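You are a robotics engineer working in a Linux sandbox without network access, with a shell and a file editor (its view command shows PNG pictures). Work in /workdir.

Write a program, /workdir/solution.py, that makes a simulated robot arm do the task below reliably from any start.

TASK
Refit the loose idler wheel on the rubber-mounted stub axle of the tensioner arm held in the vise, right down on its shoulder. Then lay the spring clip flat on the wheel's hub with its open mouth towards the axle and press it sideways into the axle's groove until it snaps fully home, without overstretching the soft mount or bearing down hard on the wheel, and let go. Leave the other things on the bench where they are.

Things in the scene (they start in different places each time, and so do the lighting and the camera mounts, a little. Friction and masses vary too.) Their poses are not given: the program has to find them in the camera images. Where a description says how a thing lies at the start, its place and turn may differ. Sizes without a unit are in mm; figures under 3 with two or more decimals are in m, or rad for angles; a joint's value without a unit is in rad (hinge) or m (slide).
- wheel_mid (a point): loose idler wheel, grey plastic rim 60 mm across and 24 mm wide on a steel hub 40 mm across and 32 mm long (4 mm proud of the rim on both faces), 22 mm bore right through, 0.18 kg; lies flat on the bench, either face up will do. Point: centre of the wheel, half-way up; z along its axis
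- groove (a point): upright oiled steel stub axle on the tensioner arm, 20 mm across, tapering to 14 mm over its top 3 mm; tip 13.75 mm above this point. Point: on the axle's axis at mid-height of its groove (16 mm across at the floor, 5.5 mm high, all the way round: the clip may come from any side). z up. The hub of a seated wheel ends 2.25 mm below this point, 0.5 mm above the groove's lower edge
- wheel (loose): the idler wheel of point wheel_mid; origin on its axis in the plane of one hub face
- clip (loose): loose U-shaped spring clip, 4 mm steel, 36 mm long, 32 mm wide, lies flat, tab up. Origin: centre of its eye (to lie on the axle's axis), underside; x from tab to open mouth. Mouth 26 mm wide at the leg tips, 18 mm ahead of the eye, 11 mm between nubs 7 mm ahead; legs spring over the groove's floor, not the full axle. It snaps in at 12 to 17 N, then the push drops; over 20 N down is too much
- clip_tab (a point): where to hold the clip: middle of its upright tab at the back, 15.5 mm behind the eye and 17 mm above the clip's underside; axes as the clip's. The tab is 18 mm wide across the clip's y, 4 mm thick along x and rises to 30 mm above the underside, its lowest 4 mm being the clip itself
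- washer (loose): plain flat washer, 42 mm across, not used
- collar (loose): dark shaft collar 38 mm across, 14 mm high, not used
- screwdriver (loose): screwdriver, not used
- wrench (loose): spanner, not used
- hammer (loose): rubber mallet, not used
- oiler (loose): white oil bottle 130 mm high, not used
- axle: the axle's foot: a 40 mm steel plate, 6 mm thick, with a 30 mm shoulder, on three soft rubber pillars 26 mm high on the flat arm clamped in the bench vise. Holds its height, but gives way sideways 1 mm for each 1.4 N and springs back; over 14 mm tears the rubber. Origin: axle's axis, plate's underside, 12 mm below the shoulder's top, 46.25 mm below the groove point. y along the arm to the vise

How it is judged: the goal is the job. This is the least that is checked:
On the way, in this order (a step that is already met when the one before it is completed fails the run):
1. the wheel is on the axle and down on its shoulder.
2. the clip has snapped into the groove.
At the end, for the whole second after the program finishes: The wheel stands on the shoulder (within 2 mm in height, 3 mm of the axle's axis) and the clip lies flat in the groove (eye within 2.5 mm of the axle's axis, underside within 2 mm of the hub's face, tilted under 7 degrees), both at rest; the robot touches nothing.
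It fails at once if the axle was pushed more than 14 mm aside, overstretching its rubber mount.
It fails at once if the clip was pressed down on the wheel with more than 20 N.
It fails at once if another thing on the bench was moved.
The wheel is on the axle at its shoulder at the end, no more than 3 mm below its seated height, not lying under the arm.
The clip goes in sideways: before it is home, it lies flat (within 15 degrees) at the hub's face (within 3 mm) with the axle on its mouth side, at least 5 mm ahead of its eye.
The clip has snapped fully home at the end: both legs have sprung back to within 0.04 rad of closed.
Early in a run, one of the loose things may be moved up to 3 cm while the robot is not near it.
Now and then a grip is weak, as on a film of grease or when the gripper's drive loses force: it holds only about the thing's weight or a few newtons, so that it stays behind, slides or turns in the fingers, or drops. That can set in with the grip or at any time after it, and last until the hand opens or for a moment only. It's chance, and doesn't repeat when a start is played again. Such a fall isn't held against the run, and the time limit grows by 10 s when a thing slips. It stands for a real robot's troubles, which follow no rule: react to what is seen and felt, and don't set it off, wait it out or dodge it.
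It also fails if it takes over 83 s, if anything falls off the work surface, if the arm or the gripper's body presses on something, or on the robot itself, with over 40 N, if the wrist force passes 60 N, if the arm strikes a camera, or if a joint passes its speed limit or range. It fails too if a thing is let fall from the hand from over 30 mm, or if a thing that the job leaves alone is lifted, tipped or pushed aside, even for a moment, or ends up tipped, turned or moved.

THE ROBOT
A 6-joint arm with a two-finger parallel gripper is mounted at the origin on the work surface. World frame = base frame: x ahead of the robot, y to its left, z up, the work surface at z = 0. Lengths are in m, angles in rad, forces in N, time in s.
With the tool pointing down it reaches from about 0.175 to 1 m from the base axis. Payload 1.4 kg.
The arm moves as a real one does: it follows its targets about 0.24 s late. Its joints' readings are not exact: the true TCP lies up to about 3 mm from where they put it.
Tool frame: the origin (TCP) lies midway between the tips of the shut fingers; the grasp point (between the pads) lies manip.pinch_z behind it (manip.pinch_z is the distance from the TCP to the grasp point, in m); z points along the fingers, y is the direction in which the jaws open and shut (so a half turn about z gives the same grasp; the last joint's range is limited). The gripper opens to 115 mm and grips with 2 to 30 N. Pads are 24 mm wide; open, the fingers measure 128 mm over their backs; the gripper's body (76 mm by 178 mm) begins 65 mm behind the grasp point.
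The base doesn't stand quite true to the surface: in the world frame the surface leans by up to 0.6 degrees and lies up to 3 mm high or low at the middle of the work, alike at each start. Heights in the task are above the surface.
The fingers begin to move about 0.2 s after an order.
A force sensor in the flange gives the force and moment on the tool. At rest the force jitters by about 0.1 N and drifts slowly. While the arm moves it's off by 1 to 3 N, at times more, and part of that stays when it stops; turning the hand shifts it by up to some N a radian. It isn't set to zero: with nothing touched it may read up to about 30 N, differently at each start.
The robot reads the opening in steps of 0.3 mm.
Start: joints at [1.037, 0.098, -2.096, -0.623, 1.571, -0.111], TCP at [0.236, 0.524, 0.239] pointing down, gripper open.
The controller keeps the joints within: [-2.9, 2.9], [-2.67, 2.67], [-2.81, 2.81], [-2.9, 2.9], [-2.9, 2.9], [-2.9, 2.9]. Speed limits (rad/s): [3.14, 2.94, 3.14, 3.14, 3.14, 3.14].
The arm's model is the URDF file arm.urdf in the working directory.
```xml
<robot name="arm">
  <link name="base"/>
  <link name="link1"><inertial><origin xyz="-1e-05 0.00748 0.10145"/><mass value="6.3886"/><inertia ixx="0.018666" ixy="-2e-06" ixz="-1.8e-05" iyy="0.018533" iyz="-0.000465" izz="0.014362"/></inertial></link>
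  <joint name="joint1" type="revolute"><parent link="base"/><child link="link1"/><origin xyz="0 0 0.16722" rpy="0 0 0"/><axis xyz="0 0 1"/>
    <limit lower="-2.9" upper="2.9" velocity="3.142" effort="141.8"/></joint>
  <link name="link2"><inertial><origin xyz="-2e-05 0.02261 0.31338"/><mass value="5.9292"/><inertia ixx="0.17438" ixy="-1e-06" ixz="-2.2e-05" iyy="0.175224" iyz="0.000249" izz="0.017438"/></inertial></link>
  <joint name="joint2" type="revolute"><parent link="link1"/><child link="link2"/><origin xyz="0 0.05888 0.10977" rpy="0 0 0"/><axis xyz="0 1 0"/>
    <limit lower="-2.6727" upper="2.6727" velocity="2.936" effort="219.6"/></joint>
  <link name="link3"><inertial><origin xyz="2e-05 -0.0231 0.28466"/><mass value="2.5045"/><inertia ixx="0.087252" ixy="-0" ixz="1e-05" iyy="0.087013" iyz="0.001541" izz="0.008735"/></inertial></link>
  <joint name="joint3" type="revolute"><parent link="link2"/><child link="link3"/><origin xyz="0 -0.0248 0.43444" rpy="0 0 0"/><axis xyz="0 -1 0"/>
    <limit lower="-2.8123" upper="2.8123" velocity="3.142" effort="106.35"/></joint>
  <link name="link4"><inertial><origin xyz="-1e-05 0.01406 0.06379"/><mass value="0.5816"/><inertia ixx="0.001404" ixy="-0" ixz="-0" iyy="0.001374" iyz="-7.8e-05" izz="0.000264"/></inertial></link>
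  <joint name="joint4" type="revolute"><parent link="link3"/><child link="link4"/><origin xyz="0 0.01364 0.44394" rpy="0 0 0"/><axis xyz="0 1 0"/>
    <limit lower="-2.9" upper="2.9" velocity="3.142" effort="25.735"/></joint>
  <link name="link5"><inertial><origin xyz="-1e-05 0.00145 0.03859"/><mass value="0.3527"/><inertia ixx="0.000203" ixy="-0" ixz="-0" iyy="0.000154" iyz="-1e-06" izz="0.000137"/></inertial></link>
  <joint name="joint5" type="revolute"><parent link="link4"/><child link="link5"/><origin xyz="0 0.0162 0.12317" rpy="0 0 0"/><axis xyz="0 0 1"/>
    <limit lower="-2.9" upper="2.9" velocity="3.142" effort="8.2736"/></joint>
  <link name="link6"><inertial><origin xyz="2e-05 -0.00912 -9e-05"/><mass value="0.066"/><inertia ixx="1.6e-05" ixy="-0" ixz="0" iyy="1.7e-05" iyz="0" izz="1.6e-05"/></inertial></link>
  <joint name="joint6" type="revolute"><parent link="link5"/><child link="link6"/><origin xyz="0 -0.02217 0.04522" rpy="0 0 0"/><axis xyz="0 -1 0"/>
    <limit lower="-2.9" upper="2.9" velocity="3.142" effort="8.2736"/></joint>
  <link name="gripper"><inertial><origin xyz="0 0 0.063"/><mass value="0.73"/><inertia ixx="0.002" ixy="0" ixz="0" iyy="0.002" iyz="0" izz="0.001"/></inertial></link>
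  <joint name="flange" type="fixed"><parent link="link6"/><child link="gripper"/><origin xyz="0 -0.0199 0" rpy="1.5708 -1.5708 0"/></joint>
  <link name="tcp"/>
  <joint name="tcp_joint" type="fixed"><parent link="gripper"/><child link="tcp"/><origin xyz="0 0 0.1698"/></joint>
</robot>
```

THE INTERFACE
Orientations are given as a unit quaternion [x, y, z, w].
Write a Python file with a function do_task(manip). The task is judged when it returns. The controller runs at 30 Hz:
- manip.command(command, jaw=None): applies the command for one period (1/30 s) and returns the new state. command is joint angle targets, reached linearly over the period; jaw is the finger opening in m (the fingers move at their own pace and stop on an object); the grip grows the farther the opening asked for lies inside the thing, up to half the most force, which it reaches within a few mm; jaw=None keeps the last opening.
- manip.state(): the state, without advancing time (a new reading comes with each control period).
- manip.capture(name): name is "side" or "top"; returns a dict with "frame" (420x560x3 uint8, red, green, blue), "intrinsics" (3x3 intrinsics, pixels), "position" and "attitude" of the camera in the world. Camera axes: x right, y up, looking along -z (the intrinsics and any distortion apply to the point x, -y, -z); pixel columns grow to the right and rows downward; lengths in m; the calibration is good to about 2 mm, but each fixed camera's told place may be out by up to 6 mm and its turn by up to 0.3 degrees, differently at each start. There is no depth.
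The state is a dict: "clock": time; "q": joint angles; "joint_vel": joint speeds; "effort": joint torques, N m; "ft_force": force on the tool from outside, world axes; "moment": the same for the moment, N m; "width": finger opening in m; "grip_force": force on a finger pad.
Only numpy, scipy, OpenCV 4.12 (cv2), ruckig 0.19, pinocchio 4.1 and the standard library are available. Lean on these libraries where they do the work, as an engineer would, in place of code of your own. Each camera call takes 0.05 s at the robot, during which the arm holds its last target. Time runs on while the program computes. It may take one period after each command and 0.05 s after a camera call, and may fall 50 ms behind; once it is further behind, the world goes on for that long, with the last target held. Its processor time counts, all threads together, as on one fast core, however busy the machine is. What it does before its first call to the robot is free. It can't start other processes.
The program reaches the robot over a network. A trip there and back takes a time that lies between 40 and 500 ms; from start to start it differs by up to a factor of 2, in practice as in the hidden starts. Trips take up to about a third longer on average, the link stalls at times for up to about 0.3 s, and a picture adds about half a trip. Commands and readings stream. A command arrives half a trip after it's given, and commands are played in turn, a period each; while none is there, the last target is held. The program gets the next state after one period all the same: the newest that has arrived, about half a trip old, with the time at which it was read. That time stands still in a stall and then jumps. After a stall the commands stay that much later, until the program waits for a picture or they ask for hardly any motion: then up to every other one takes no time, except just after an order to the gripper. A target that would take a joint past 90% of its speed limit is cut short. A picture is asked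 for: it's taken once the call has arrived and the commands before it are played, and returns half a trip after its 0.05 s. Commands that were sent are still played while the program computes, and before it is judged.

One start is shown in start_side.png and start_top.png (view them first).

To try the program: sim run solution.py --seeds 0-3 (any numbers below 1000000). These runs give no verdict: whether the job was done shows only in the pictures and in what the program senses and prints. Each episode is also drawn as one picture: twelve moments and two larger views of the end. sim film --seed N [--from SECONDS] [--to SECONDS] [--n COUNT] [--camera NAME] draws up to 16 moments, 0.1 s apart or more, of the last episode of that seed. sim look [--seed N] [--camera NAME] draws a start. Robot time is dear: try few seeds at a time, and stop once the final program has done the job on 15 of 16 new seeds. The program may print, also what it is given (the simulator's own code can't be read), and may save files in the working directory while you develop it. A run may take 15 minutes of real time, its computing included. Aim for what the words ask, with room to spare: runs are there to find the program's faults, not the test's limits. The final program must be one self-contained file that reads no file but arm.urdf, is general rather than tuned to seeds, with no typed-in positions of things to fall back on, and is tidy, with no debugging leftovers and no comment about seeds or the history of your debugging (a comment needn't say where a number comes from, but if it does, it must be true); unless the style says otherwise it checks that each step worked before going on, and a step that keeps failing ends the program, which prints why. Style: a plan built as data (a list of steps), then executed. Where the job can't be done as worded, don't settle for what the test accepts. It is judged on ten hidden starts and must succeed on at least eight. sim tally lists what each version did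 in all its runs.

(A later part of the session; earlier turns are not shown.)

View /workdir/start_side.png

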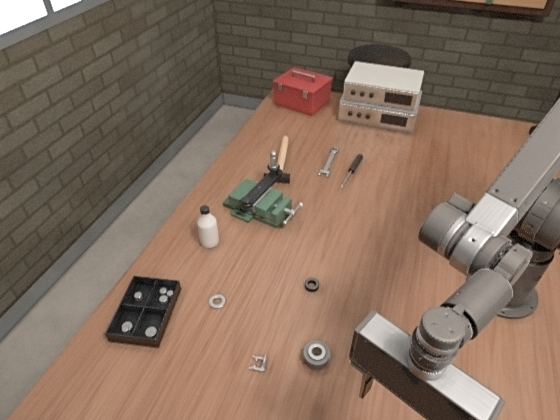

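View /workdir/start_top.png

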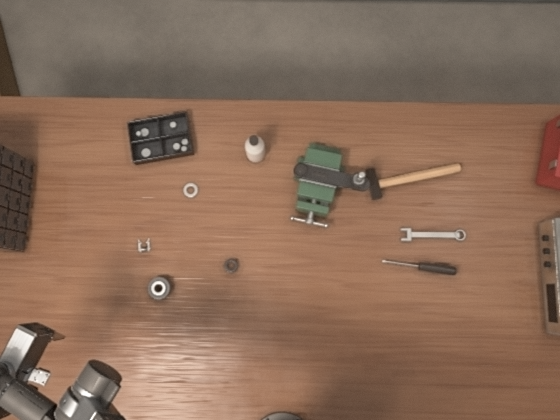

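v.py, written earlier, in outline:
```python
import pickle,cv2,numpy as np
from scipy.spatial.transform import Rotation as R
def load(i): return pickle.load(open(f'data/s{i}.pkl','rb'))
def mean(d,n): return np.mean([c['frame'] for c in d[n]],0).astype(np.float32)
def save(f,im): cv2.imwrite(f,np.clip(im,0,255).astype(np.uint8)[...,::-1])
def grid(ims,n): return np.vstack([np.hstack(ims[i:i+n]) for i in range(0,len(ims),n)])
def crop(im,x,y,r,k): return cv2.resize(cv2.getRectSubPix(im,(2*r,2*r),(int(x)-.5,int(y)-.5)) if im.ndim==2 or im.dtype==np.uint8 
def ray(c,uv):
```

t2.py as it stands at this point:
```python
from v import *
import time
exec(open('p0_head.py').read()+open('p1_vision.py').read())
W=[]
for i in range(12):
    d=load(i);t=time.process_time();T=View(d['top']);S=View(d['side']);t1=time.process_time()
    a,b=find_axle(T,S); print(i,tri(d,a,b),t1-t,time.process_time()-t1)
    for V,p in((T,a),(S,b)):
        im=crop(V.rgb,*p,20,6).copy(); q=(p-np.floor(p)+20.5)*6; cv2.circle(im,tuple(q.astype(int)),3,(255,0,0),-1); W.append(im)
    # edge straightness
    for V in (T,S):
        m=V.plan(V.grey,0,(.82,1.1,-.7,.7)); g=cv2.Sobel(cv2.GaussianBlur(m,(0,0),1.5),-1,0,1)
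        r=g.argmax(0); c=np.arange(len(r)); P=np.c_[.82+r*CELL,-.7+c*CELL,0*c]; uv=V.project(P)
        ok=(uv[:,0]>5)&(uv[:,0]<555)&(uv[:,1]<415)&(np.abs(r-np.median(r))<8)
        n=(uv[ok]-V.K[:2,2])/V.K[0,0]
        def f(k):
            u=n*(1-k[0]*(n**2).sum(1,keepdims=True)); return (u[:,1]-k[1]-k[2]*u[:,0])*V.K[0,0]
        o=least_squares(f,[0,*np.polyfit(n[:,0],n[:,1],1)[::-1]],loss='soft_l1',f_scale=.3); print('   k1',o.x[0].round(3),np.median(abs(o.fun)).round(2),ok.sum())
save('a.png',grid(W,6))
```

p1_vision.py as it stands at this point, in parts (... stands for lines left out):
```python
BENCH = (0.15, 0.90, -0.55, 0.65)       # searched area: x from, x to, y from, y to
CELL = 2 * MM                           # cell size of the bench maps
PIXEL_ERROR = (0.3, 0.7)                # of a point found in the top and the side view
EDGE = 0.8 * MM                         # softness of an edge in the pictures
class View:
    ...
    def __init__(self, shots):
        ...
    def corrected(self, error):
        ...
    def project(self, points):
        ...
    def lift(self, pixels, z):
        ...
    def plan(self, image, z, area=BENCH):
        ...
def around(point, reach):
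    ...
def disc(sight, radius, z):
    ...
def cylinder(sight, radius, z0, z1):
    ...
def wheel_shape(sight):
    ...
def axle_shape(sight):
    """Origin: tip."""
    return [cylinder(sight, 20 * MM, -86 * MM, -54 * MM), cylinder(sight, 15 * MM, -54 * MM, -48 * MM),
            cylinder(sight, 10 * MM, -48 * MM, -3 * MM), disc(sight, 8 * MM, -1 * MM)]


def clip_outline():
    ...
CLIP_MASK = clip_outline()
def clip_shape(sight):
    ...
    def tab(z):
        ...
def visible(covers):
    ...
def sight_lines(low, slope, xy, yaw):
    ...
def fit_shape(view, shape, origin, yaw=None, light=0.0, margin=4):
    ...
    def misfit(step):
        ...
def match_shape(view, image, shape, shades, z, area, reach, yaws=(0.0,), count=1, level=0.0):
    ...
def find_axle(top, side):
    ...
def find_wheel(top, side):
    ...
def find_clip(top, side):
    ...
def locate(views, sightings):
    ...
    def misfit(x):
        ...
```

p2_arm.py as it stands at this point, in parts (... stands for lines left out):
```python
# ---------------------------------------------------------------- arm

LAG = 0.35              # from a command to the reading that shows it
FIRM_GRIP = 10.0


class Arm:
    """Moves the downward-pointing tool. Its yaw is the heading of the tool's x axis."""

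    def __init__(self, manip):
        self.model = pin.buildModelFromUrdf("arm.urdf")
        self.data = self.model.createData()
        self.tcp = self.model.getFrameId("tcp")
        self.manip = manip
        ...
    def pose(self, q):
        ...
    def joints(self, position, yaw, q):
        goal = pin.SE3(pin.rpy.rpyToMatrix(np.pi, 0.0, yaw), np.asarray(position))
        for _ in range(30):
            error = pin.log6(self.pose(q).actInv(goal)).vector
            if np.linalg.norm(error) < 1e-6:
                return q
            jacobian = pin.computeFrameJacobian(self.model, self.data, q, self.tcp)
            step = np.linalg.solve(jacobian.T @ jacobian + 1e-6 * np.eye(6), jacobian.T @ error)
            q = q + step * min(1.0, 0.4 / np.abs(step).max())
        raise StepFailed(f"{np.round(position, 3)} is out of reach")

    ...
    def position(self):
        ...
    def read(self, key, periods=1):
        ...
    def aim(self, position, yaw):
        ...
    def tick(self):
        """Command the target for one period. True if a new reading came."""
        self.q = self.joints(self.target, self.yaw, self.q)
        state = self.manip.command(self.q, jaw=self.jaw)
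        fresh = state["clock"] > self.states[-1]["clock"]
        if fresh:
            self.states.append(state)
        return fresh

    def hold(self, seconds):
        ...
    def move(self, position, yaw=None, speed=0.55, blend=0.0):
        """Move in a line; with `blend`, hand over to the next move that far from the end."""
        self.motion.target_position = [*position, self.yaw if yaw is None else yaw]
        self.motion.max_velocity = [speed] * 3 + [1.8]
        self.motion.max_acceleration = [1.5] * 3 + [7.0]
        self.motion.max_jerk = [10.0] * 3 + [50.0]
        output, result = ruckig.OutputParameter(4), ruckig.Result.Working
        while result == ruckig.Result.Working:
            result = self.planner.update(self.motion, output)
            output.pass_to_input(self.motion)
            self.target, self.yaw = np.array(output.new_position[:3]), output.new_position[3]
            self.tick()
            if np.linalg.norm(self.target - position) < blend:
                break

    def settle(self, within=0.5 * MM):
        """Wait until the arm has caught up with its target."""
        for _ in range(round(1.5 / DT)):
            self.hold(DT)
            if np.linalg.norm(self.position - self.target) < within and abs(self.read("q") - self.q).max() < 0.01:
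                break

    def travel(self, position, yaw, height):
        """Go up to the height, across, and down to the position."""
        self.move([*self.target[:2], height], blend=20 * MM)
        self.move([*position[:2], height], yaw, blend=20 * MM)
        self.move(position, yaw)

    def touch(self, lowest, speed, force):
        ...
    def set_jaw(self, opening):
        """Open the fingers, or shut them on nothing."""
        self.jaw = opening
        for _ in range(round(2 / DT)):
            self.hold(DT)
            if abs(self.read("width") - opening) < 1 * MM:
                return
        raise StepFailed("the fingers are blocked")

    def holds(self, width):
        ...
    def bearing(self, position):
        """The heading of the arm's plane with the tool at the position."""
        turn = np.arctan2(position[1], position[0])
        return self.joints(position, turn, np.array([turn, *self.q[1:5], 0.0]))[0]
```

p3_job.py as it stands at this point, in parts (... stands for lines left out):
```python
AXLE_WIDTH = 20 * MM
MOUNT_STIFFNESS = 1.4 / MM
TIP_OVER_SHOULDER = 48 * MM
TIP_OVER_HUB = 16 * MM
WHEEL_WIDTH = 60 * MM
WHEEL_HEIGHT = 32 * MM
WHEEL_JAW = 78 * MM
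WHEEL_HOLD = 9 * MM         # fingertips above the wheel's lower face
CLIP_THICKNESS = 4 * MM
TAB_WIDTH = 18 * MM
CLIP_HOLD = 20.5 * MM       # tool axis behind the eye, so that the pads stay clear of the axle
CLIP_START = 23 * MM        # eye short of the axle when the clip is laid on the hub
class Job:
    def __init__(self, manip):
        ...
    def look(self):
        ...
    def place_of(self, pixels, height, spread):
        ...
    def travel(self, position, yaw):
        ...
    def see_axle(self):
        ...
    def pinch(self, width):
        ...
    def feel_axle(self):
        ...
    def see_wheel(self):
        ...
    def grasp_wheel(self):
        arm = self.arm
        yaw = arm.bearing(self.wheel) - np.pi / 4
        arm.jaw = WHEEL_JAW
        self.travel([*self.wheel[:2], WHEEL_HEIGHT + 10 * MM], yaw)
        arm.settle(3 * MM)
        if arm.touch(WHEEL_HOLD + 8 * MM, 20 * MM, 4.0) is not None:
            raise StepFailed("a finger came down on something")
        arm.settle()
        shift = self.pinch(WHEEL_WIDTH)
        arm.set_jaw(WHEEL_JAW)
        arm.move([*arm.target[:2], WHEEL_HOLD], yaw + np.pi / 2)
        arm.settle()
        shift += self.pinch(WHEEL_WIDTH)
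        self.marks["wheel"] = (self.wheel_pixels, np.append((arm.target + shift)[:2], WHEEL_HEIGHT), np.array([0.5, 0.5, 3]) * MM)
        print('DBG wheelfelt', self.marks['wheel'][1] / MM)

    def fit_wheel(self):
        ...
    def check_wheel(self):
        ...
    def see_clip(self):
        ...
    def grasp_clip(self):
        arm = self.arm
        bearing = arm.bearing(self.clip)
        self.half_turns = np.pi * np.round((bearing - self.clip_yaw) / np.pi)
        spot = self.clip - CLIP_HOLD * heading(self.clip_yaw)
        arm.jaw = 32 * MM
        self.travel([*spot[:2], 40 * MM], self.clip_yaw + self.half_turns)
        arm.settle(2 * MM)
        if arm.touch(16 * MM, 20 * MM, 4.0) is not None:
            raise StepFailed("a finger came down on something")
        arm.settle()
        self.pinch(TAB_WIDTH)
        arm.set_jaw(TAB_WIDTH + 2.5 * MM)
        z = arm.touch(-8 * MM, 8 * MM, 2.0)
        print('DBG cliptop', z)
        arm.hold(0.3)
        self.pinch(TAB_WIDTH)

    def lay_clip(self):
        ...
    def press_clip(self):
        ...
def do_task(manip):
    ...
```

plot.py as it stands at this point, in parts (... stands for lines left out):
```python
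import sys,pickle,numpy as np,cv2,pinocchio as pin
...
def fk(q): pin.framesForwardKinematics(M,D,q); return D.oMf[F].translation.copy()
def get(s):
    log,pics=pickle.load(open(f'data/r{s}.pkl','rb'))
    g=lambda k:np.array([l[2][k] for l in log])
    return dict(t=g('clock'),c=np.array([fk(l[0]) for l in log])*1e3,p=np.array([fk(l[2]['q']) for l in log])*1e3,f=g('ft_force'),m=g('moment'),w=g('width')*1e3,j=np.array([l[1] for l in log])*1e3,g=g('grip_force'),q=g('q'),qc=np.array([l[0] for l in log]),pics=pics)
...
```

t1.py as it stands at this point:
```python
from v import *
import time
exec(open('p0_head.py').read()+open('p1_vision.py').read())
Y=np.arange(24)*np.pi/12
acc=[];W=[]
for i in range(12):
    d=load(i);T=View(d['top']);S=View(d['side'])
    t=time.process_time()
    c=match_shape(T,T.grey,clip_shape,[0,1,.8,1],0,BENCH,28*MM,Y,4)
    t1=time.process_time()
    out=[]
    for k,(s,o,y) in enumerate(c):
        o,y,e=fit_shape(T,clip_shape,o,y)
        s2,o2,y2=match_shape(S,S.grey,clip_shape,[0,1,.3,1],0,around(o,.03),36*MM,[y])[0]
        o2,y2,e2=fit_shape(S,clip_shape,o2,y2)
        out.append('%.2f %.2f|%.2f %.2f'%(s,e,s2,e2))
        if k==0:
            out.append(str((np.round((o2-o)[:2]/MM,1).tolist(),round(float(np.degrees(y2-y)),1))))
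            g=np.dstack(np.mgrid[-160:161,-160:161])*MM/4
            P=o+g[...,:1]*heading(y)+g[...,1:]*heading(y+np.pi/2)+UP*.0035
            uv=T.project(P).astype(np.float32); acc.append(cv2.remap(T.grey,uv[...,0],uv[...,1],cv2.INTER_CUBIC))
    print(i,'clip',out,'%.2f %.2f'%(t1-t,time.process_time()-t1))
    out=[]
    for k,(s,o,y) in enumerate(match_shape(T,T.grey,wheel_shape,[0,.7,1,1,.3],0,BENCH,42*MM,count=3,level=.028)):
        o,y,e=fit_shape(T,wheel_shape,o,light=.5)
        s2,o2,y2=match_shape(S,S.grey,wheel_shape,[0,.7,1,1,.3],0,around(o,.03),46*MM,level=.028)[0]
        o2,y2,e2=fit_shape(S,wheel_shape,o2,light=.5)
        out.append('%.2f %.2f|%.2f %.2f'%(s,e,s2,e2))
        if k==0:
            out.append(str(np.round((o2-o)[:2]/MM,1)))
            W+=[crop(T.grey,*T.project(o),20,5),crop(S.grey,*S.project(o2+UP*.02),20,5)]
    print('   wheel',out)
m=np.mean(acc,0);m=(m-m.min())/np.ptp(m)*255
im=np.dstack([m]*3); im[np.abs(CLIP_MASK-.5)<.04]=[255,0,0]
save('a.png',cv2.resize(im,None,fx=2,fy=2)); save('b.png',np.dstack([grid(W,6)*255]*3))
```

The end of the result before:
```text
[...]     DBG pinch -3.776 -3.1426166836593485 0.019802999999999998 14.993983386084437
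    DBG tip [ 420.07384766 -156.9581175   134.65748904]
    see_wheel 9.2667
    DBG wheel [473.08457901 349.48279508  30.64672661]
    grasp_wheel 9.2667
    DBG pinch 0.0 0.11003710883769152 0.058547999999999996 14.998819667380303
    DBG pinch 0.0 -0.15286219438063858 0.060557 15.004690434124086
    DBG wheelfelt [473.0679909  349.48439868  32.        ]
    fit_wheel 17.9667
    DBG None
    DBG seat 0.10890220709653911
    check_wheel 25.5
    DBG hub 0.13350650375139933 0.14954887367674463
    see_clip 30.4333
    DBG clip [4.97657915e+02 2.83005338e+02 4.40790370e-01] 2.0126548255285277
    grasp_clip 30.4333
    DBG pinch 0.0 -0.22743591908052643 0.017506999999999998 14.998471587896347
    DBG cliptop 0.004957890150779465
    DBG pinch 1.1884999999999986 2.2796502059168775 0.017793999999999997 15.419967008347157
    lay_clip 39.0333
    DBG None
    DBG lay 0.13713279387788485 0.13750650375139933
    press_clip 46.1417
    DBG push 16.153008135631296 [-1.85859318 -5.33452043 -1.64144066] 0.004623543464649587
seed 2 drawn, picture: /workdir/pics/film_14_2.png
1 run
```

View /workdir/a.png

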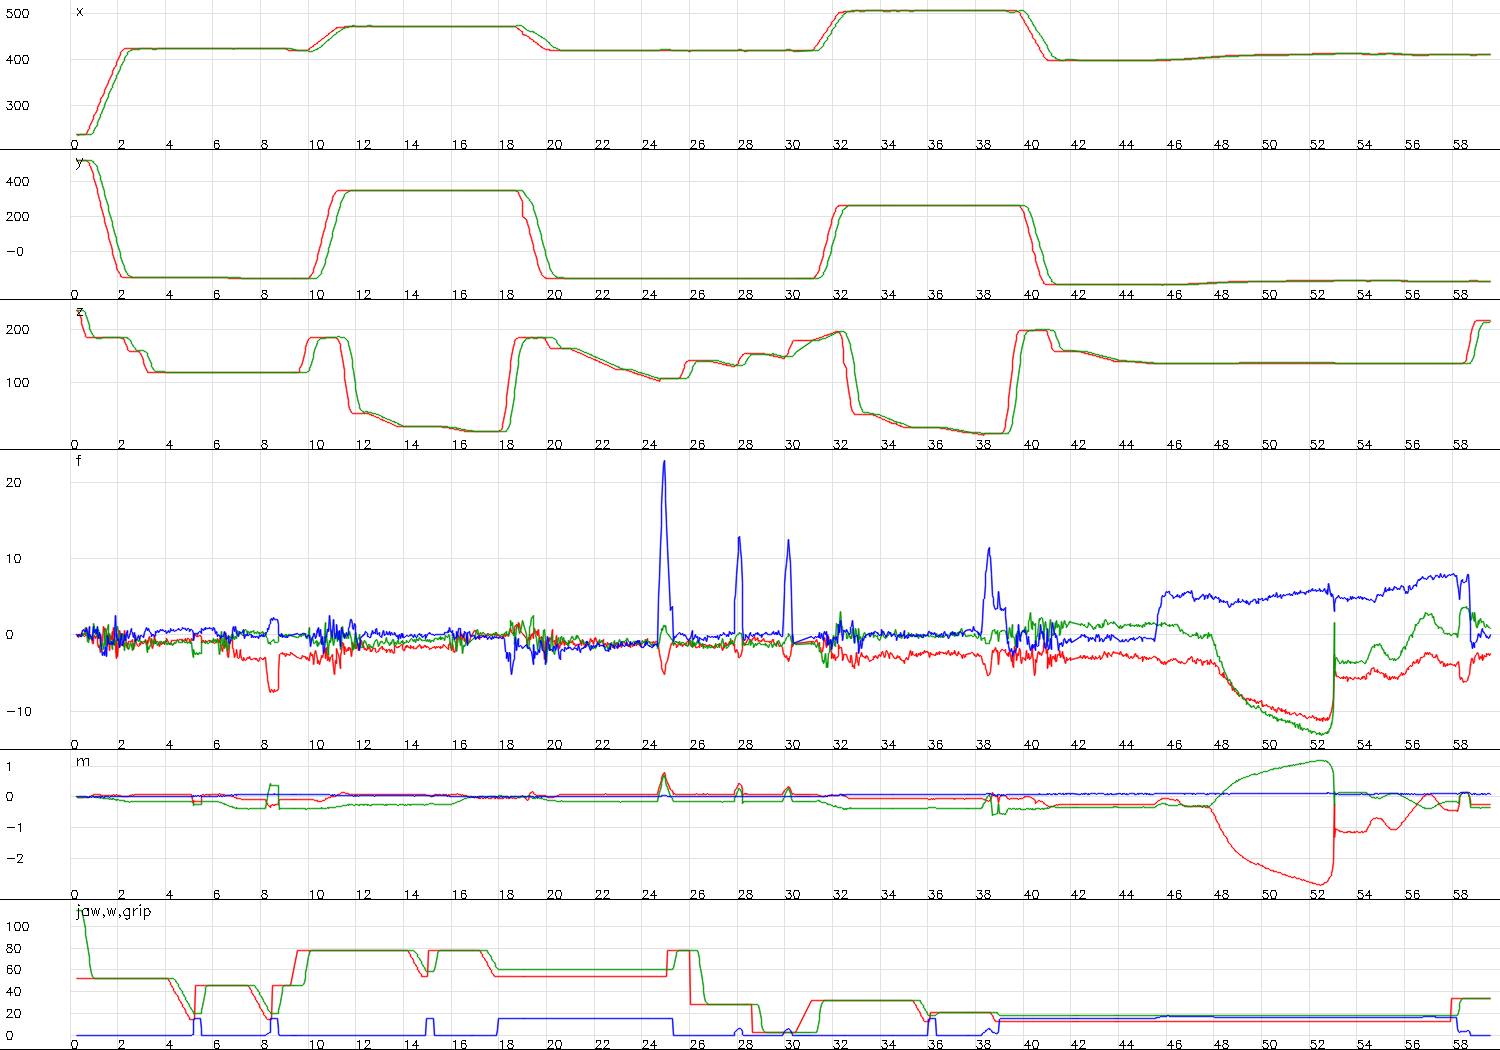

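```bash
cd /workdir; python3 plot.py 2 44 60; cat > pics.py <<'E'
import sys
from v import *
from plot import get
exec(open('p0_head.py').read()+open('p1_vision.py').read())
A=[]
for s in sys.argv[1:]:
    d=get(s)
    for n,i,c in d['pics'][-4:]:
        V=View([c]);p=d['c'][-1]/1e3;p[2]=.14;A.append(crop(V.rgb,*V.project(p),36,5))
save('b.png',grid(A,4))
E
python3 pics.py 2;python3 -c "
from plot import *
np.set_printoptions(precision=2,suppress=True,linewidth=200)
d=get(2)
for a,b in((14.6,15.1),(17.5,18),(35.6,36.1)):
  k=np.where((d['t']>a)&(d['t']<b))[0]
  print(np.c_[d['t'][k],d['w'][k],d['g'][k],(d['m'][k]-d['m'][k[0]])*1e3])
print(abs(np.diff(d['qc'],axis=0)).max(0)*30, d['t'][abs(np.diff(d['qc'],axis=0)).argmax(0)])
"
```

View /workdir/a.png

View /workdir/b.png

```text
[[ 14.63  71.18   0.     0.     0.     0.  ]
 [ 14.67  70.03   0.     0.45  -0.1   -5.45]
 [ 14.7   68.59   0.    -5.29  -4.23  -3.83]
 [ 14.73  67.44   0.     4.74   2.76   2.67]
 [ 14.77  66.01   0.    -7.96   8.38  -0.99]
 [ 14.8   64.57   0.    -2.26  -4.08  -0.95]
 [ 14.83  63.43   0.    -7.65  -4.83  -5.16]
 [ 14.87  61.99   0.    -3.51  -8.64   0.72]
 [ 14.9   60.56   0.    -0.77  -7.66  -0.12]
 [ 14.93  59.41   0.    -1.25  -1.22   1.81]
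 [ 14.97  58.55  15.   -41.52   7.05  -8.4 ]
 [ 15.    58.55  15.   -34.95  20.61 -12.01]
 [ 15.03  58.55  15.   -30.23  24.11  -7.56]
 [ 15.07  58.55  15.   -32.48  31.2   -7.65]]
[[ 17.53  76.63   0.     0.     0.     0.  ]
 [ 17.57  75.48   0.    -6.26  -8.84   8.06]
 [ 17.6   74.05   0.    -4.22 -18.22   1.39]
 [ 17.63  72.9    0.    -1.2  -13.12   1.07]
 [ 17.67  71.46   0.    -5.5   -8.52  10.12]
 [ 17.7   70.31   0.     3.74  -8.    10.62]
 [ 17.73  68.88   0.     0.01  -3.75   1.15]
 [ 17.77  67.44   0.     4.46 -11.9   10.17]
 [ 17.8   66.3    0.    -2.65 -20.29   4.32]
 [ 17.83  64.86   0.    -7.9   -9.33   4.56]
 [ 17.87  63.43   0.    -4.63  -9.22  -0.44]
 [ 17.9   62.28   0.     3.99  -0.72   6.47]
 [ 17.93  60.84   5.22 -10.08 -35.86  -0.28]
 [ 17.97  60.56  15.   -12.65   9.76   4.91]]
[[ 35.63  31.86   0.     0.     0.     0.  ]
 [ 35.67  31.57   0.     7.46   1.11   3.21]
 [ 35.7   30.42   0.     1.36  -5.23  -5.  ]
 [ 35.73  29.27   0.    -0.31  -1.58  -7.27]
 [ 35.77  28.13   0.     0.52   5.81   1.6 ]
 [ 35.8   26.98   0.    -3.68  -3.32   0.68]
 [ 35.83  25.54   0.    -4.46  -1.55   8.16]
 [ 35.87  24.11   0.     7.17   2.15   3.77]
 [ 35.9   22.96   0.    -1.43  -3.17  -3.94]
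 [ 35.93  21.52   0.     2.16  -0.51  -1.22]
 [ 35.97  20.09   0.    -1.05   3.46  -2.81]
 [ 36.    18.94   0.     2.18  -6.41   3.59]
 [ 36.03  17.79  14.35 -16.29  13.45   0.58]
 [ 36.07  17.51  15.   -13.93  21.09  -1.03]]
[1.57 1.05 0.87 1.14 0.   2.76] [ 1.57 39.43  1.   39.47 31.97 31.6 ]
```

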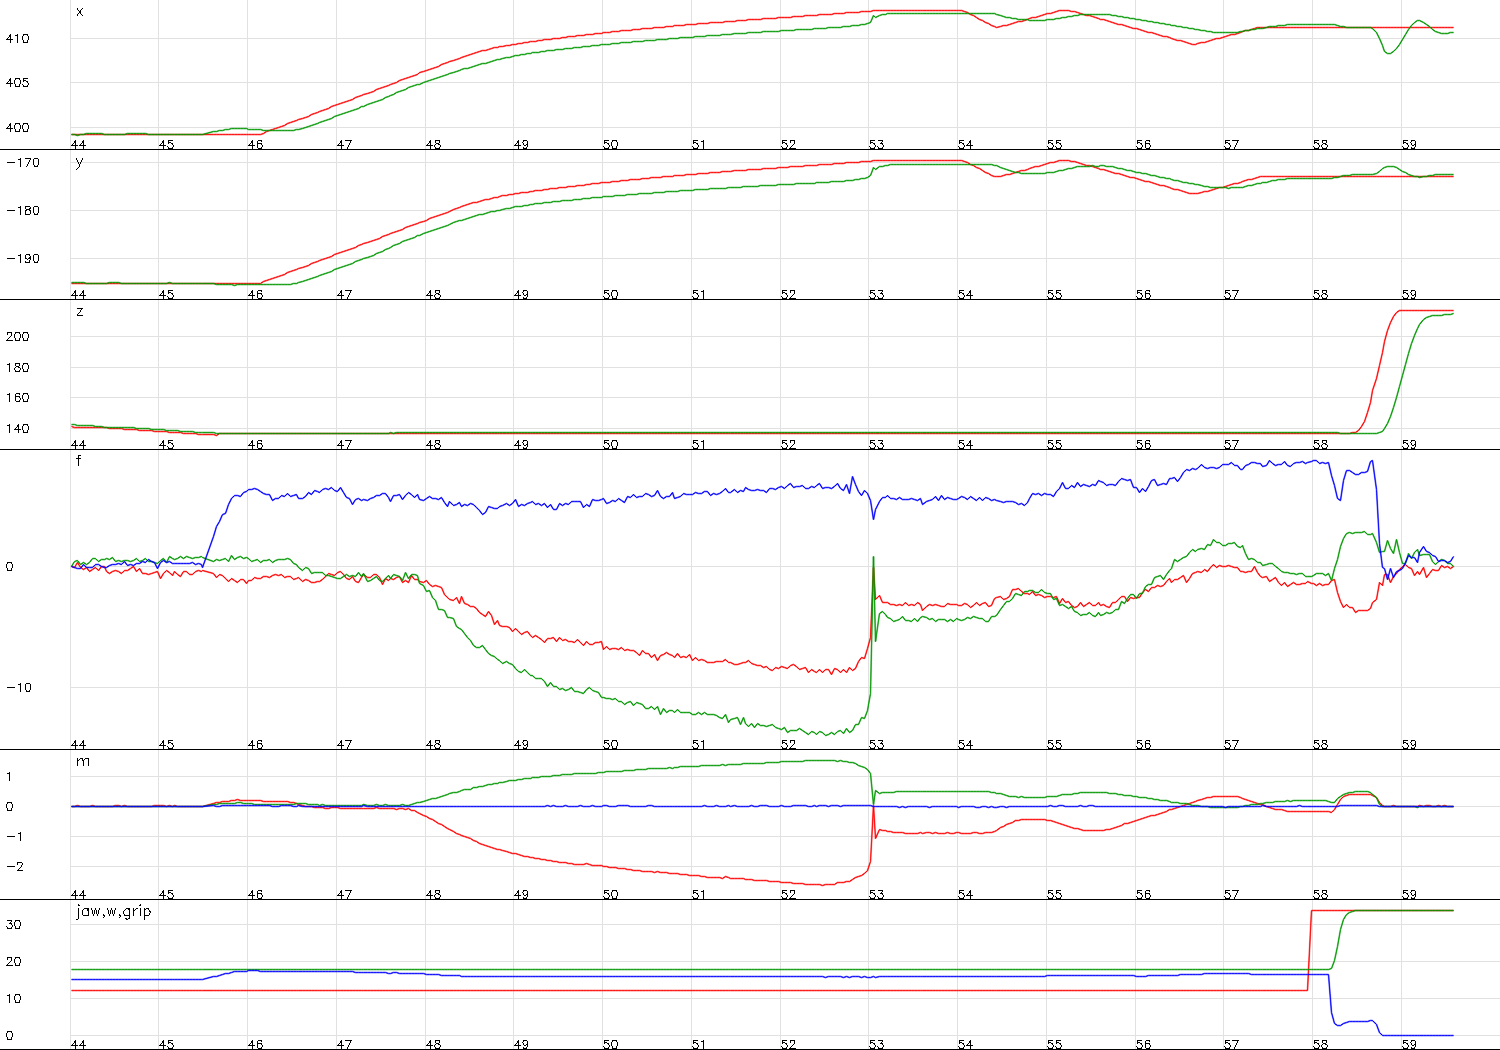

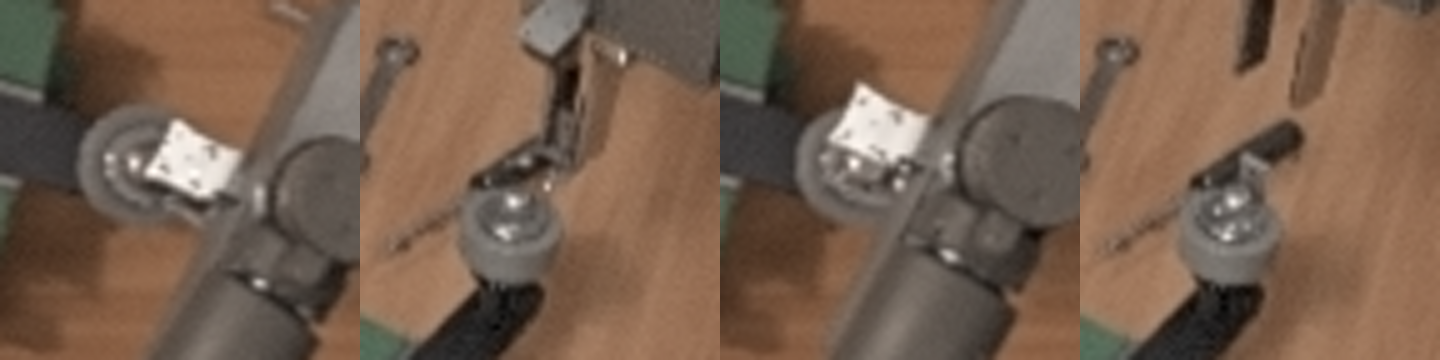

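```bash
cd /workdir; python3 - <<'E'
s=open('p1_vision.py').read()
s=s.replace("cylinder(sight, 10 * MM, -48 * MM, -3 * MM), disc(sight, 8 * MM, -1 * MM)]","cylinder(sight, 10 * MM, -48 * MM, -3 * MM), cylinder(sight, 9 * MM, -14 * MM, -2 * MM)]")
open('p1_vision.py','w').write(s)
s=open('t2.py').read()
s=s[:s.index("    # edge")]+"save('a.png',grid(W,6))\n"
open('t2.py','w').write(s)
E
OMP_NUM_THREADS=1 python3 t2.py; sed -i 's/\[0,.7,1,1,.3\]/[0,.8,1,1,.1]/; s/a.png/c.png/' t1.py; OMP_NUM_THREADS=1 python3 t1.py
cat > p2_arm.py <<'E'

# ---------------------------------------------------------------- arm

LAG = 0.35                  # from a command to the reading that shows it
FIRM_GRIP = 10.0


def azimuth(position):
    return np.arctan2(position[1], position[0])


def at_height(position, z):
    return np.array([position[0], position[1], z])


class Arm:
    """Moves the downward-pointing tool. Its yaw is the heading of the tool's x axis."""

    def __init__(self, manip):
        self.model = pin.buildModelFromUrdf("arm.urdf")
        self.data = self.model.createData()
        self.tcp = self.model.getFrameId("tcp")
        self.manip = manip
        self.states = [manip.state()]
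        self.q = np.array(self.read("q"))
        self.jaw = self.read("width")
        # The planner's fourth axis is the yaw less the azimuth, which bounds the last joint's speed.
        self.planner, self.motion = ruckig.Ruckig(4, DT), ruckig.InputParameter(4)
        self.motion.synchronization = ruckig.Synchronization.Phase
        self.motion.max_acceleration = [1.5] * 3 + [7.0]
        self.motion.max_jerk = [10.0] * 3 + [50.0]
        pose = self.pose(self.q)
        self.aim(pose.translation, azimuth(pose.rotation[:, 0]))

    def pose(self, q):
        pin.framesForwardKinematics(self.model, self.data, np.asarray(q))
        return self.data.oMf[self.tcp].copy()

    def joints(self, position, yaw, q):
        goal = pin.SE3(pin.rpy.rpyToMatrix(np.pi, 0.0, yaw), np.asarray(position))
        for _ in range(30):
            error = pin.log6(self.pose(q).actInv(goal)).vector
            if np.linalg.norm(error) < 1e-6:
                return q
            jacobian = pin.computeFrameJacobian(self.model, self.data, q, self.tcp)
            step = np.linalg.solve(jacobian.T @ jacobian + 1e-6 * np.eye(6), jacobian.T @ error)
            q = q + step * min(1.0, 0.4 / np.abs(step).max())
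        raise StepFailed(f"{np.round(position, 3)} is out of reach")

    def bearing(self, position):
        """The heading of the arm's plane with the tool at the position."""
        turn = azimuth(position)
        return self.joints(position, turn, np.array([turn, *self.q[1:5], 0.0]))[0]

    @property
    def position(self):
        return self.pose(self.read("q")).translation

    def read(self, key, periods=1):
        return np.mean([state[key] for state in self.states[-periods:]], axis=0)

    def force(self, periods=2):
        return self.read("ft_force", periods)

    def holds(self, width):
        return abs(self.read("width") - width) < 3 * MM and self.jaw < width

    def aim(self, position, yaw):
        self.target, self.yaw = np.array(position), yaw
        self.motion.current_position = [*position, yaw - azimuth(position)]
        self.motion.current_velocity = self.motion.current_acceleration = [0.0] * 4

    def tick(self):
        """Command the target for one period. True if a new reading came."""
        self.q = self.joints(self.target, self.yaw, self.q)
        state = self.manip.command(self.q, jaw=self.jaw)
        fresh = state["clock"] > self.states[-1]["clock"]
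        if fresh:
            self.states.append(state)
        return fresh

    def hold(self, seconds):
        readings = 0
        while readings < round(seconds / DT):
            readings += self.tick()

    def creep(self, velocity):
        """One period of slow motion; it goes no farther until a new reading has come."""
        self.aim(self.target + velocity * DT, self.yaw)
        self.hold(DT)

    def move(self, position, yaw=None, speed=0.55, blend=0.0):
        """Move in a line; with `blend`, hand over to the next move that far from the end."""
        self.motion.target_position = [*position, (self.yaw if yaw is None else yaw) - azimuth(position)]
        self.motion.max_velocity = [speed] * 3 + [1.9]
        output, result = ruckig.OutputParameter(4), ruckig.Result.Working
        while result == ruckig.Result.Working:
            result = self.planner.update(self.motion, output)
            output.pass_to_input(self.motion)
            self.target = np.array(output.new_position[:3])
            self.yaw = output.new_position[3] + azimuth(self.target)
            self.tick()
            if np.linalg.norm(self.target - position) < blend:
                break

    def travel(self, position, yaw, height):
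        """Go up to the height, across, and down to the position."""
        self.move(at_height(self.target, height), blend=20 * MM)
        self.move(at_height(position, height), yaw, blend=20 * MM)
        self.move(position, yaw)

    def settle(self, within=0.5 * MM):
        """Wait until the arm has caught up with its target."""
        for _ in range(round(1.5 / DT)):
            self.hold(DT)
            if np.linalg.norm(self.position - self.target) < within and abs(self.read("q") - self.q).max() < 0.01:
                break

    def touch(self, stages, force):
        """Go down through the (height, speed) stages until something pushes back with the force.

        Returns the height at which it did, or None."""
        zero = self.force(4)[2]
        overrun = 0.0
        while overrun < LAG:
            speed = next((speed for height, speed in stages if self.target[2] > height), 0.0)
            overrun += DT * (speed == 0)
            self.creep(-speed * UP)
            if self.force()[2] - zero > force:
                self.aim(at_height(self.target, self.position[2] + 0.2 * MM), self.yaw)
                return self.position[2]
        return None

    def set_jaw(self, opening):
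        """Bring the fingers to an opening at which they hold nothing."""
        self.jaw = opening
        for _ in range(round(2 / DT)):
            self.hold(DT)
            if abs(self.read("width") - opening) < 1 * MM:
                return
        raise StepFailed("the fingers are blocked")

    def pinch(self, width, give=np.inf):
        """Shut the fingers slowly on a thing, stopping early if it pushes aside with `give` newtons.

        Returns its offset from the target along the jaws, told by which finger met it first and when."""
        along, across = heading(self.yaw), heading(self.yaw + np.pi / 2)
        force, moment = self.force(4), self.read("moment", 4)
        offset = None
        for _ in range(round(((self.jaw - width) / (40 * MM) + 1.0) / DT)):
            self.jaw = max(width - 6 * MM, self.jaw - 40 * MM * DT)
            self.hold(DT)
            lean = (self.read("moment") - moment) @ along
            if abs(lean) < 0.04 and self.read("grip_force") < 2:
                offset = None
            elif offset is None:
                offset = np.sign(lean) * max(0.0, self.read("width", 2) - width) / 2
            if self.read("grip_force", 2) > FIRM_GRIP or abs((self.force(1) - force) @ across) > give:
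                break
        print('DBG pinch %.1f %.1f w %.1f g %.1f' % ((offset or 0) / MM, (self.force() - force) @ across / 1.4, self.read("width") / MM, self.read("grip_force")))
        return across * ((offset or 0.0) + (self.position - self.target) @ across)

E
cat > p3_job.py <<'E'

# ---------------------------------------------------------------- job

AXLE_WIDTH = 20 * MM
MOUNT_STIFFNESS = 1.4 / MM
TIP_OVER_SHOULDER = 48 * MM
TIP_OVER_HUB = 16 * MM
WHEEL_WIDTH = 60 * MM
WHEEL_HEIGHT = 32 * MM
WHEEL_JAW = 74 * MM
WHEEL_HOLD = 8 * MM         # fingertips above the wheel's lower face
CLIP_THICKNESS = 4 * MM
TAB_WIDTH = 18 * MM
CLIP_JAW = 32 * MM
CLIP_HOLD = 20.5 * MM       # tool axis behind the eye, so that the pads stay clear of the axle
EYE_LAID = -23 * MM         # the eye's way past the axle when the clip is laid on the hub ...
EYE_AT_NUBS = -12.5 * MM    # ... and when its nubs meet the groove's floor
MOST_PUSH = 18.0
MOST_DOWN = 12.0


class Job:
    """The steps of the job and what they have found out so far."""

    def __init__(self, manip):
        self.manip = manip
        self.arm = Arm(manip)
        self.home = (self.arm.target, self.arm.yaw)
        self.clear_height = self.arm.target[2]
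        self.marks = {}             # points both seen and felt, which correct the cameras

    def look(self):
        self.views = [View([self.manip.capture(name)]) for name in CAMERAS]
        return self.views

    def place_of(self, pixels, height, spread):
        sighting = (pixels, height * UP, np.array([np.inf, np.inf, spread]))
        return locate(self.views, [sighting, *self.marks.values()])[0]

    def travel(self, position, yaw):
        self.arm.travel(position, yaw, self.clear_height)

    def reach_down(self, height):
        self.arm.settle(3 * MM)
        if self.arm.touch([(height, 20 * MM)], 4.0) is not None:
            raise StepFailed("a finger came down on something")
        self.arm.settle()

    # The axle

    def see_axle(self):
        self.axle_pixels = find_axle(*self.look())
        self.tip = self.place_of(self.axle_pixels, 0.0, np.inf)
        self.clear_height = self.tip[2] + 65 * MM
        print('DBG tip', (self.tip / MM).round(1))

    def feel_axle(self):
        """Pinch the axle from two sides for its axis, then touch its tip for its height."""
        arm = self.arm
        arm.jaw = 52 * MM
        self.travel(self.tip + 20 * MM * UP, azimuth(self.tip) + np.pi / 4)
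        arm.settle(3 * MM)
        arm.move(self.tip - 22 * MM * UP, speed=0.15)
        for turn in (-np.pi / 2, 0.0):
            arm.settle()
            shift = arm.pinch(AXLE_WIDTH, give=3.0)
            if arm.read("width") < AXLE_WIDTH - 3 * MM:
                raise StepFailed("the axle is not between the fingers")
            arm.set_jaw(46 * MM)
            arm.move(arm.target + shift, arm.yaw + turn)
        arm.move(at_height(arm.target, self.tip[2] + 22 * MM))
        arm.jaw = 2 * MM
        arm.settle(2 * MM)
        height = arm.touch([(self.tip[2] + 12 * MM, 20 * MM), (self.tip[2] - 20 * MM, 10 * MM)], 2.5)
        if height is None:
            raise StepFailed("the axle's tip was not felt")
        self.tip = at_height(arm.target, height)
        self.clear_height = height + 50 * MM
        self.marks["axle"] = (self.axle_pixels, self.tip, np.array([1, 1, 4]) * MM)
        arm.move(self.tip + 30 * MM * UP)
        print('DBG tip', (self.tip / MM).round(1))

    # The wheel

    def see_wheel(self):
        self.wheel_pixels = find_wheel(*self.look())
        self.wheel = self.place_of(self.wheel_pixels, WHEEL_HEIGHT, 3 * MM)
        print('DBG wheel', (self.wheel / MM).round(1))

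    def grasp_wheel(self):
        """Two pinches at right angles bring the bore onto the tool's axis."""
        arm = self.arm
        yaw = azimuth(self.wheel) - np.pi / 4
        arm.jaw = WHEEL_JAW
        self.travel(at_height(self.wheel, WHEEL_HEIGHT + 10 * MM), yaw)
        self.reach_down(WHEEL_HOLD + 8 * MM)
        shift = arm.pinch(WHEEL_WIDTH)
        if not arm.holds(WHEEL_WIDTH):
            raise StepFailed("the wheel is not between the fingers")
        arm.set_jaw(WHEEL_JAW)
        arm.move(at_height(arm.target, WHEEL_HOLD), yaw + np.pi / 2)
        arm.settle()
        shift += arm.pinch(WHEEL_WIDTH)
        self.picked = (arm.target, arm.yaw)
        if not arm.holds(WHEEL_WIDTH):
            raise StepFailed("the wheel is not between the fingers")
        self.marks["wheel"] = (self.wheel_pixels, at_height(arm.target + shift, WHEEL_HEIGHT),
                               np.array([0.7, 0.7, 3]) * MM)

    def fit_wheel(self):
        arm = self.arm
        self.travel(self.tip + 32 * MM * UP, azimuth(self.tip) + np.pi / 4)
        if not arm.holds(WHEEL_WIDTH):
            raise StepFailed("the wheel slipped out of the fingers")
        arm.settle(1 * MM)
        seat = self.tip[2] - TIP_OVER_SHOULDER + WHEEL_HOLD
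        height = arm.touch([(seat + 4 * MM, 20 * MM), (seat - 7 * MM, 8 * MM)], 5.0)
        print('DBG seat', height and round((height - seat) / MM, 1))
        if arm.holds(WHEEL_WIDTH) and height is not None and height > seat + 22 * MM:
            raise StepFailed("the wheel does not slide onto the axle")
        arm.set_jaw(WHEEL_JAW)

    def check_wheel(self):
        """Press on the hub either side of the axle: its height tells whether the wheel is seated."""
        arm = self.arm
        seated = self.tip[2] - TIP_OVER_HUB
        arm.move(at_height(self.tip, seated + 7 * MM))
        arm.set_jaw(28 * MM)
        self.hub = arm.touch([(seated - 4 * MM, 8 * MM)], 2.5)
        print('DBG hub', self.hub and round((self.hub - seated) / MM, 2))
        if self.hub is None or abs(self.hub - seated) > 1 * MM:
            raise StepFailed("the wheel is not down on the shoulder")
        arm.move(self.tip + 30 * MM * UP, speed=0.2)

    # The clip

    def see_clip(self):
        pixels, self.clip_yaw = find_clip(*self.look())
        self.clip = self.place_of(pixels, 0.0, 3 * MM)
        print('DBG clip', (self.clip / MM).round(1), round(self.clip_yaw, 2))

    def grasp_clip(self):
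        """Hold the tab by its edges, with the fingertips down on the clip so that it cannot tilt."""
        arm = self.arm
        self.flip = np.pi * np.round((azimuth(self.clip) - self.clip_yaw) / np.pi)
        spot = self.clip - CLIP_HOLD * heading(self.clip_yaw)
        arm.jaw = CLIP_JAW
        self.travel(at_height(spot, 40 * MM), self.clip_yaw + self.flip)
        self.reach_down(14 * MM)
        arm.set_jaw(TAB_WIDTH + 3 * MM)
        height = arm.touch([(-6 * MM, 7 * MM)], 2.0)
        print('DBG cliptop', height and round(height / MM, 1))
        if height is None:
            raise StepFailed("the clip was not felt under the fingers")
        arm.hold(LAG)
        arm.pinch(TAB_WIDTH)
        self.picked = (arm.target, arm.yaw)
        if not arm.holds(TAB_WIDTH):
            raise StepFailed("the tab is not between the fingers")

    def lay_clip(self):
        """Lay it so that the push is across the arm's plane, where it does not bend the arm down."""
        arm = self.arm
        bearing = arm.bearing(self.tip)
        self.push = heading(bearing + np.pi / 2)
        level = self.hub + CLIP_THICKNESS
        spot = self.tip + (EYE_LAID - CLIP_HOLD) * self.push
        self.travel(at_height(spot, level + 26 * MM), bearing + np.pi / 2 * np.cos(self.flip))
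        arm.settle(1 * MM)
        if not arm.holds(TAB_WIDTH):
            raise StepFailed("the clip slipped out of the fingers")
        height = arm.touch([(level + 2 * MM, 10 * MM)], 2.5)
        self.unloaded = arm.force(8)
        if height is None:
            height = arm.touch([(level - 1.5 * MM, 3 * MM)], 1.5)
        print('DBG lay', height and round((height - level) / MM, 2))
        if height is None or abs(height - level) > 1 * MM or not arm.holds(TAB_WIDTH):
            raise StepFailed("the clip does not lie flat on the hub")
        self.level = height

    def eye(self):
        """How far the eye of a clip that has not slipped is past the axle's resting place."""
        return (self.arm.position - self.tip) @ self.push + CLIP_HOLD

    def slide(self, speed):
        """One period of sliding the clip, bearing lightly on the hub and yielding sideways.

        Returns the force against the push."""
        arm = self.arm
        load = arm.force() - self.unloaded
        if load[2] > MOST_DOWN:
            raise StepFailed("the clip bears down too hard")
        aside = np.cross(UP, self.push)
        rise = np.clip(arm.target[2] - self.level + 0.15 * MM * (load[2] - 1.5) * DT, -0.4 * MM, 0.8 * MM)
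        arm.creep(speed * self.push + 0.4 * MM * (load @ aside) * aside
                  + (self.level + rise - arm.target[2]) / DT * UP)
        return (self.unloaded - arm.force()) @ self.push

    def ease_to(self, wanted):
        """Slide until the push is the wanted one, but no farther than the mount can need."""
        start = self.eye()
        force = self.slide(0.0)
        limit = abs(wanted - force) / MOUNT_STIFFNESS + 3 * MM
        for _ in range(round(4 / DT)):
            if abs(wanted - force) < 0.8 or abs(self.eye() - start) > limit:
                break
            force = self.slide(np.clip(1.2 * (wanted - force), -10, 10) * MM)
        return force

    def press_clip(self):
        force = peak = 0.0
        while peak < 9 or force > peak - 4:
            if force > MOST_PUSH:
                raise StepFailed("the clip does not snap in within what the mount can take")
            if self.eye() - peak / MOUNT_STIFFNESS > -5 * MM:
                raise StepFailed("the clip slides in the fingers")
            force = self.slide(np.interp(force, [4, 10, 16], [9, 4, 1.5]) * MM)
            peak = max(peak, force)
        print('DBG push %.1f %.1f eye %.1f' % (peak, force, self.eye() / MM))
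        self.arm.hold(LAG)

    def check_clip(self):
        """A clip that is home holds on to the axle when it is pulled back."""
        force = self.ease_to(-4.0)
        print('DBG tug %.1f eye %.1f' % (force, self.eye() / MM))
        if force > -3.0:
            raise StepFailed("the clip does not hold on the axle")
        force = self.ease_to(2.0)
        print('DBG home %.1f eye %.1f' % (force, self.eye() / MM))

    def let_go(self):
        arm = self.arm
        arm.jaw = CLIP_JAW
        arm.hold(0.15)
        arm.move(arm.target + 2 * MM * UP)
        arm.set_jaw(CLIP_JAW)
        arm.move(at_height(arm.target, self.clear_height), speed=0.15)
        arm.settle(2 * MM)
        self.look() # DBG

    # Recoveries

    def back_away(self):
        """Put back whatever is in the hand and get out of the cameras' way."""
        arm = self.arm
        for width, jaw in ((WHEEL_WIDTH, WHEEL_JAW), (TAB_WIDTH, CLIP_JAW)):
            if arm.holds(width):
                spot, yaw = self.picked
                self.travel(spot + 28 * MM * UP, yaw)
                arm.settle(3 * MM)
                arm.touch([(spot[2] - 1 * MM, 15 * MM)], 4.0)
                arm.set_jaw(jaw)
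        self.travel(*self.home)
        arm.settle(20 * MM)

    def regrip_clip(self):
        pass


Step = namedtuple("Step", "name action recovery resume_at")

PLAN = [
    Step("see the axle", Job.see_axle, Job.back_away, "see the axle"),
    Step("feel the axle", Job.feel_axle, Job.back_away, "see the axle"),
    Step("see the wheel", Job.see_wheel, Job.back_away, "see the wheel"),
    Step("grasp the wheel", Job.grasp_wheel, Job.back_away, "see the wheel"),
    Step("fit the wheel", Job.fit_wheel, Job.back_away, "see the wheel"),
    Step("check the wheel", Job.check_wheel, Job.back_away, "see the wheel"),
    Step("see the clip", Job.see_clip, Job.back_away, "see the clip"),
    Step("grasp the clip", Job.grasp_clip, Job.back_away, "see the clip"),
    Step("lay the clip", Job.lay_clip, Job.back_away, "see the clip"),
    Step("press the clip", Job.press_clip, None, "press the clip"),
    Step("check the clip", Job.check_clip, None, "press the clip"),
    Step("let go", Job.let_go, None, None),
]
TRIES = 3


def do_task(manip):
    job = Job(manip)
    names = [step.name for step in PLAN]
    failures = Counter()
    index = 0
    while index < len(PLAN):
        step = PLAN[index]
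        try:
            print('DBG', step.name, round(job.arm.read('clock'), 1))
            step.action(job)
            index += 1
        except StepFailed as failure:
            failures[step.name] += 1
            print(f"'{step.name}' failed: {failure}")
            if failures[step.name] == TRIES or step.recovery is None:
                print("Giving up.")
                return
            step.recovery(job)
            index = names.index(step.resume_at)
    print("The wheel is seated and the clip is home.")
E
cat > run.sh <<'E'
#!/bin/bash
sim run $1 --seeds $2 > last.log; cat last.log >> all.log
python3 - <<'P'
import re,os
for l in open('last.log'):
    m=re.match(r'seed (\d+)',l)
    if m: s=m[1]
    m=re.search(r'KEY (\S+)',l)
    if m: os.rename(f'data/k_{m[1]}.pkl',f'data/r{s}.pkl')
    elif 'DBG' in l: print(l.strip()[4:],end=' | ')
    elif 'printed:' not in l: print(l.replace("(forces smoothed over 0.04 s; joint_speed as a share of its limit)",""),end='')
P
E
```

```text
0 (array([ 0.48306148, -0.04954651,  0.13700766]), np.float64(0.001524262424498409)) 0.037036721999999966 0.08466081700000005
1 (array([0.68164025, 0.00119665, 0.14689871]), np.float64(0.0013083917887800841)) 0.029318641000000034 0.08174884599999999
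2 (array([ 0.42380374, -0.15461194,  0.13346171]), np.float64(0.002878757666273888)) 0.025123766999999964 0.09676578200000008
3 (array([ 0.58448877, -0.21372548,  0.13741707]), np.float64(0.0006144595418840562)) 0.024238637000000063 0.09279455099999989
4 (array([ 0.62624315, -0.24020845,  0.15354201]), np.float64(0.002688749568448576)) 0.026159884000000133 0.09274771699999995
5 (array([ 0.68129116, -0.09895184,  0.14431519]), np.float64(0.0003041426278808877)) 0.0211161740000001 0.09184576399999989
6 (array([ 0.64111541, -0.24517136,  0.14551124]), np.float64(0.0001982124675362804)) 0.024841098000000006 0.10078749800000009
7 (array([ 0.52725458, -0.07225878,  0.13813321]), np.float64(0.0004402138526652053)) 0.025475203000000057 0.108792526
8 (array([ 0.5707182 , -0.0870782 ,  0.14825763]), np.float64(0.0023979269335826885)) 0.021458968999999994 0.06298766500000008
9 (array([ 0.50289218, -0.21851007,  0.13589756]), np.float64(0.0024533954338594147)) 0.02551100000000006 0.09938259999999999
10 (array([ 0.65121907, -0.07667866,  0.14983855]), np.float64(0.007634135308853475)) 0.027443890000000026 0.12096509999999983
11 (array([ 0.54494227, -0.22800537,  0.1427858 ]), np.float64(0.013726945440426644)) 0.025665704999999983 0.10992189099999994
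0 clip ['0.86 0.77|0.79 0.75', '([-4.7, 5.8], 0.4)', '0.77 0.58|0.66 0.42', '0.75 0.56|0.74 0.58', '0.67 0.50|0.63 0.44'] 0.15 0.14
   wheel ['0.93 0.91|0.95 0.94', '[-5.3  2.3]', '0.81 0.81|0.73 0.47', '0.66 0.96|0.53 0.95']
1 clip ['0.87 0.83|0.87 0.85', '([2.1, -6.6], 1.0)', '0.76 0.56|0.69 0.53', '0.76 0.56|0.67 0.47', '0.68 0.50|0.68 0.45'] 0.09 0.13
   wheel ['0.95 0.93|0.92 0.91', '[ 1.2 -5.1]', '0.77 0.76|0.55 0.37', '0.63 0.97|0.50 0.36']
2 clip ['0.87 0.85|0.80 0.68', '([2.6, 1.1], 0.2)', '0.76 0.56|0.58 0.27', '0.75 0.56|0.75 0.57', '0.68 0.47|0.69 0.50'] 0.10 0.15
   wheel ['0.93 0.91|0.92 0.92', '[1.5 2.9]', '0.81 0.79|0.68 0.46', '0.62 0.96|0.52 0.93']
3 clip ['0.92 0.87|0.88 0.79', '([2.0, 4.9], 0.2)', '0.76 0.55|0.71 0.54', '0.75 0.55|0.65 0.39', '0.68 0.48|0.37 0.19'] 0.12 0.13
   wheel ['0.94 0.90|0.90 0.88', '[2.7 6.9]', '0.82 0.76|0.67 0.46', '0.61 0.96|0.54 0.96']
4 clip ['0.86 0.77|0.83 0.79', '([-0.3, 2.4], -0.1)', '0.76 0.58|0.72 0.56', '0.72 0.52|0.74 0.52', '0.66 0.44|0.67 0.43'] 0.12 0.15
   wheel ['0.93 0.93|0.82 0.94', '[-0.7  3. ]', '0.79 0.79|0.59 0.45', '0.64 0.97|0.49 0.36']
5 clip ['0.90 0.87|0.91 0.78', '([0.3, -0.0], -0.2)', '0.76 0.58|0.75 0.53', '0.74 0.53|0.56 0.28', '0.68 0.48|0.65 0.47'] 0.17 0.19
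   wheel ['0.94 0.91|0.91 0.90', '[1.2 3.6]', '0.80 0.78|0.66 0.44', '0.61 0.95|0.55 0.95']
6 clip ['0.82 0.76|0.79 0.69', '([2.2, 4.9], -0.8)', '0.76 0.58|0.73 0.56', '0.67 0.46|0.54 0.40', '0.63 0.37|0.52 0.33'] 0.13 0.13
   wheel ['0.95 0.93|0.90 0.91', '[1.1 7.3]', '0.78 0.79|0.60 0.43', '0.62 0.96|0.52 0.41']
7 clip ['0.86 0.83|0.90 0.83', '([3.0, 5.0], 1.5)', '0.76 0.58|0.66 0.44', '0.76 0.56|0.73 0.51', '0.68 0.48|0.71 0.49'] 0.09 0.14
   wheel ['0.95 0.92|0.86 0.91', '[2.2 7.3]', '0.81 0.70|0.63 0.53', '0.62 0.96|0.53 0.95']
8 clip ['0.87 0.85|0.93 0.89', '([-1.9, -4.6], -0.2)', '0.75 0.55|0.70 0.52', '0.71 0.51|0.67 0.48', '0.69 0.47|0.70 0.48'] 0.10 0.17
   wheel ['0.94 0.92|0.84 0.93', '[-2.2 -2. ]', '0.80 0.75|0.47 0.41', '0.66 0.96|0.54 0.95']
9 clip ['0.88 0.87|0.89 0.80', '([-6.1, 6.5], -1.2)', '0.75 0.55|0.60 0.34', '0.75 0.55|0.65 0.53', '0.68 0.47|0.62 0.45'] 0.09 0.13
   wheel ['0.94 0.91|0.86 0.92', '[-9.1  9.5]', '0.81 0.79|0.78 0.57', '0.64 0.96|0.52 0.37']
10 clip ['0.84 0.80|0.93 0.86', '([5.3, 3.4], 0.2)', '0.75 0.56|0.73 0.52', '0.69 0.45|0.58 0.31', '0.67 0.49|0.65 0.49'] 0.10 0.15
   wheel ['0.94 0.94|0.90 0.90', '[4.6 6.6]', '0.66 0.96|0.55 0.94', '0.60 0.70|0.41 0.33']
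11 clip ['0.86 0.80|0.85 0.78', '([14.5, 0.8], -0.5)', '0.75 0.55|0.72 0.52', '0.74 0.51|0.58 0.35', '0.71 0.50|0.58 0.38'] 0.11 0.17
   wheel ['0.93 0.94|0.78 0.00', '[12.  2.]', '0.79 0.78|0.61 0.48', '0.62 0.97|0.53 0.38']
```

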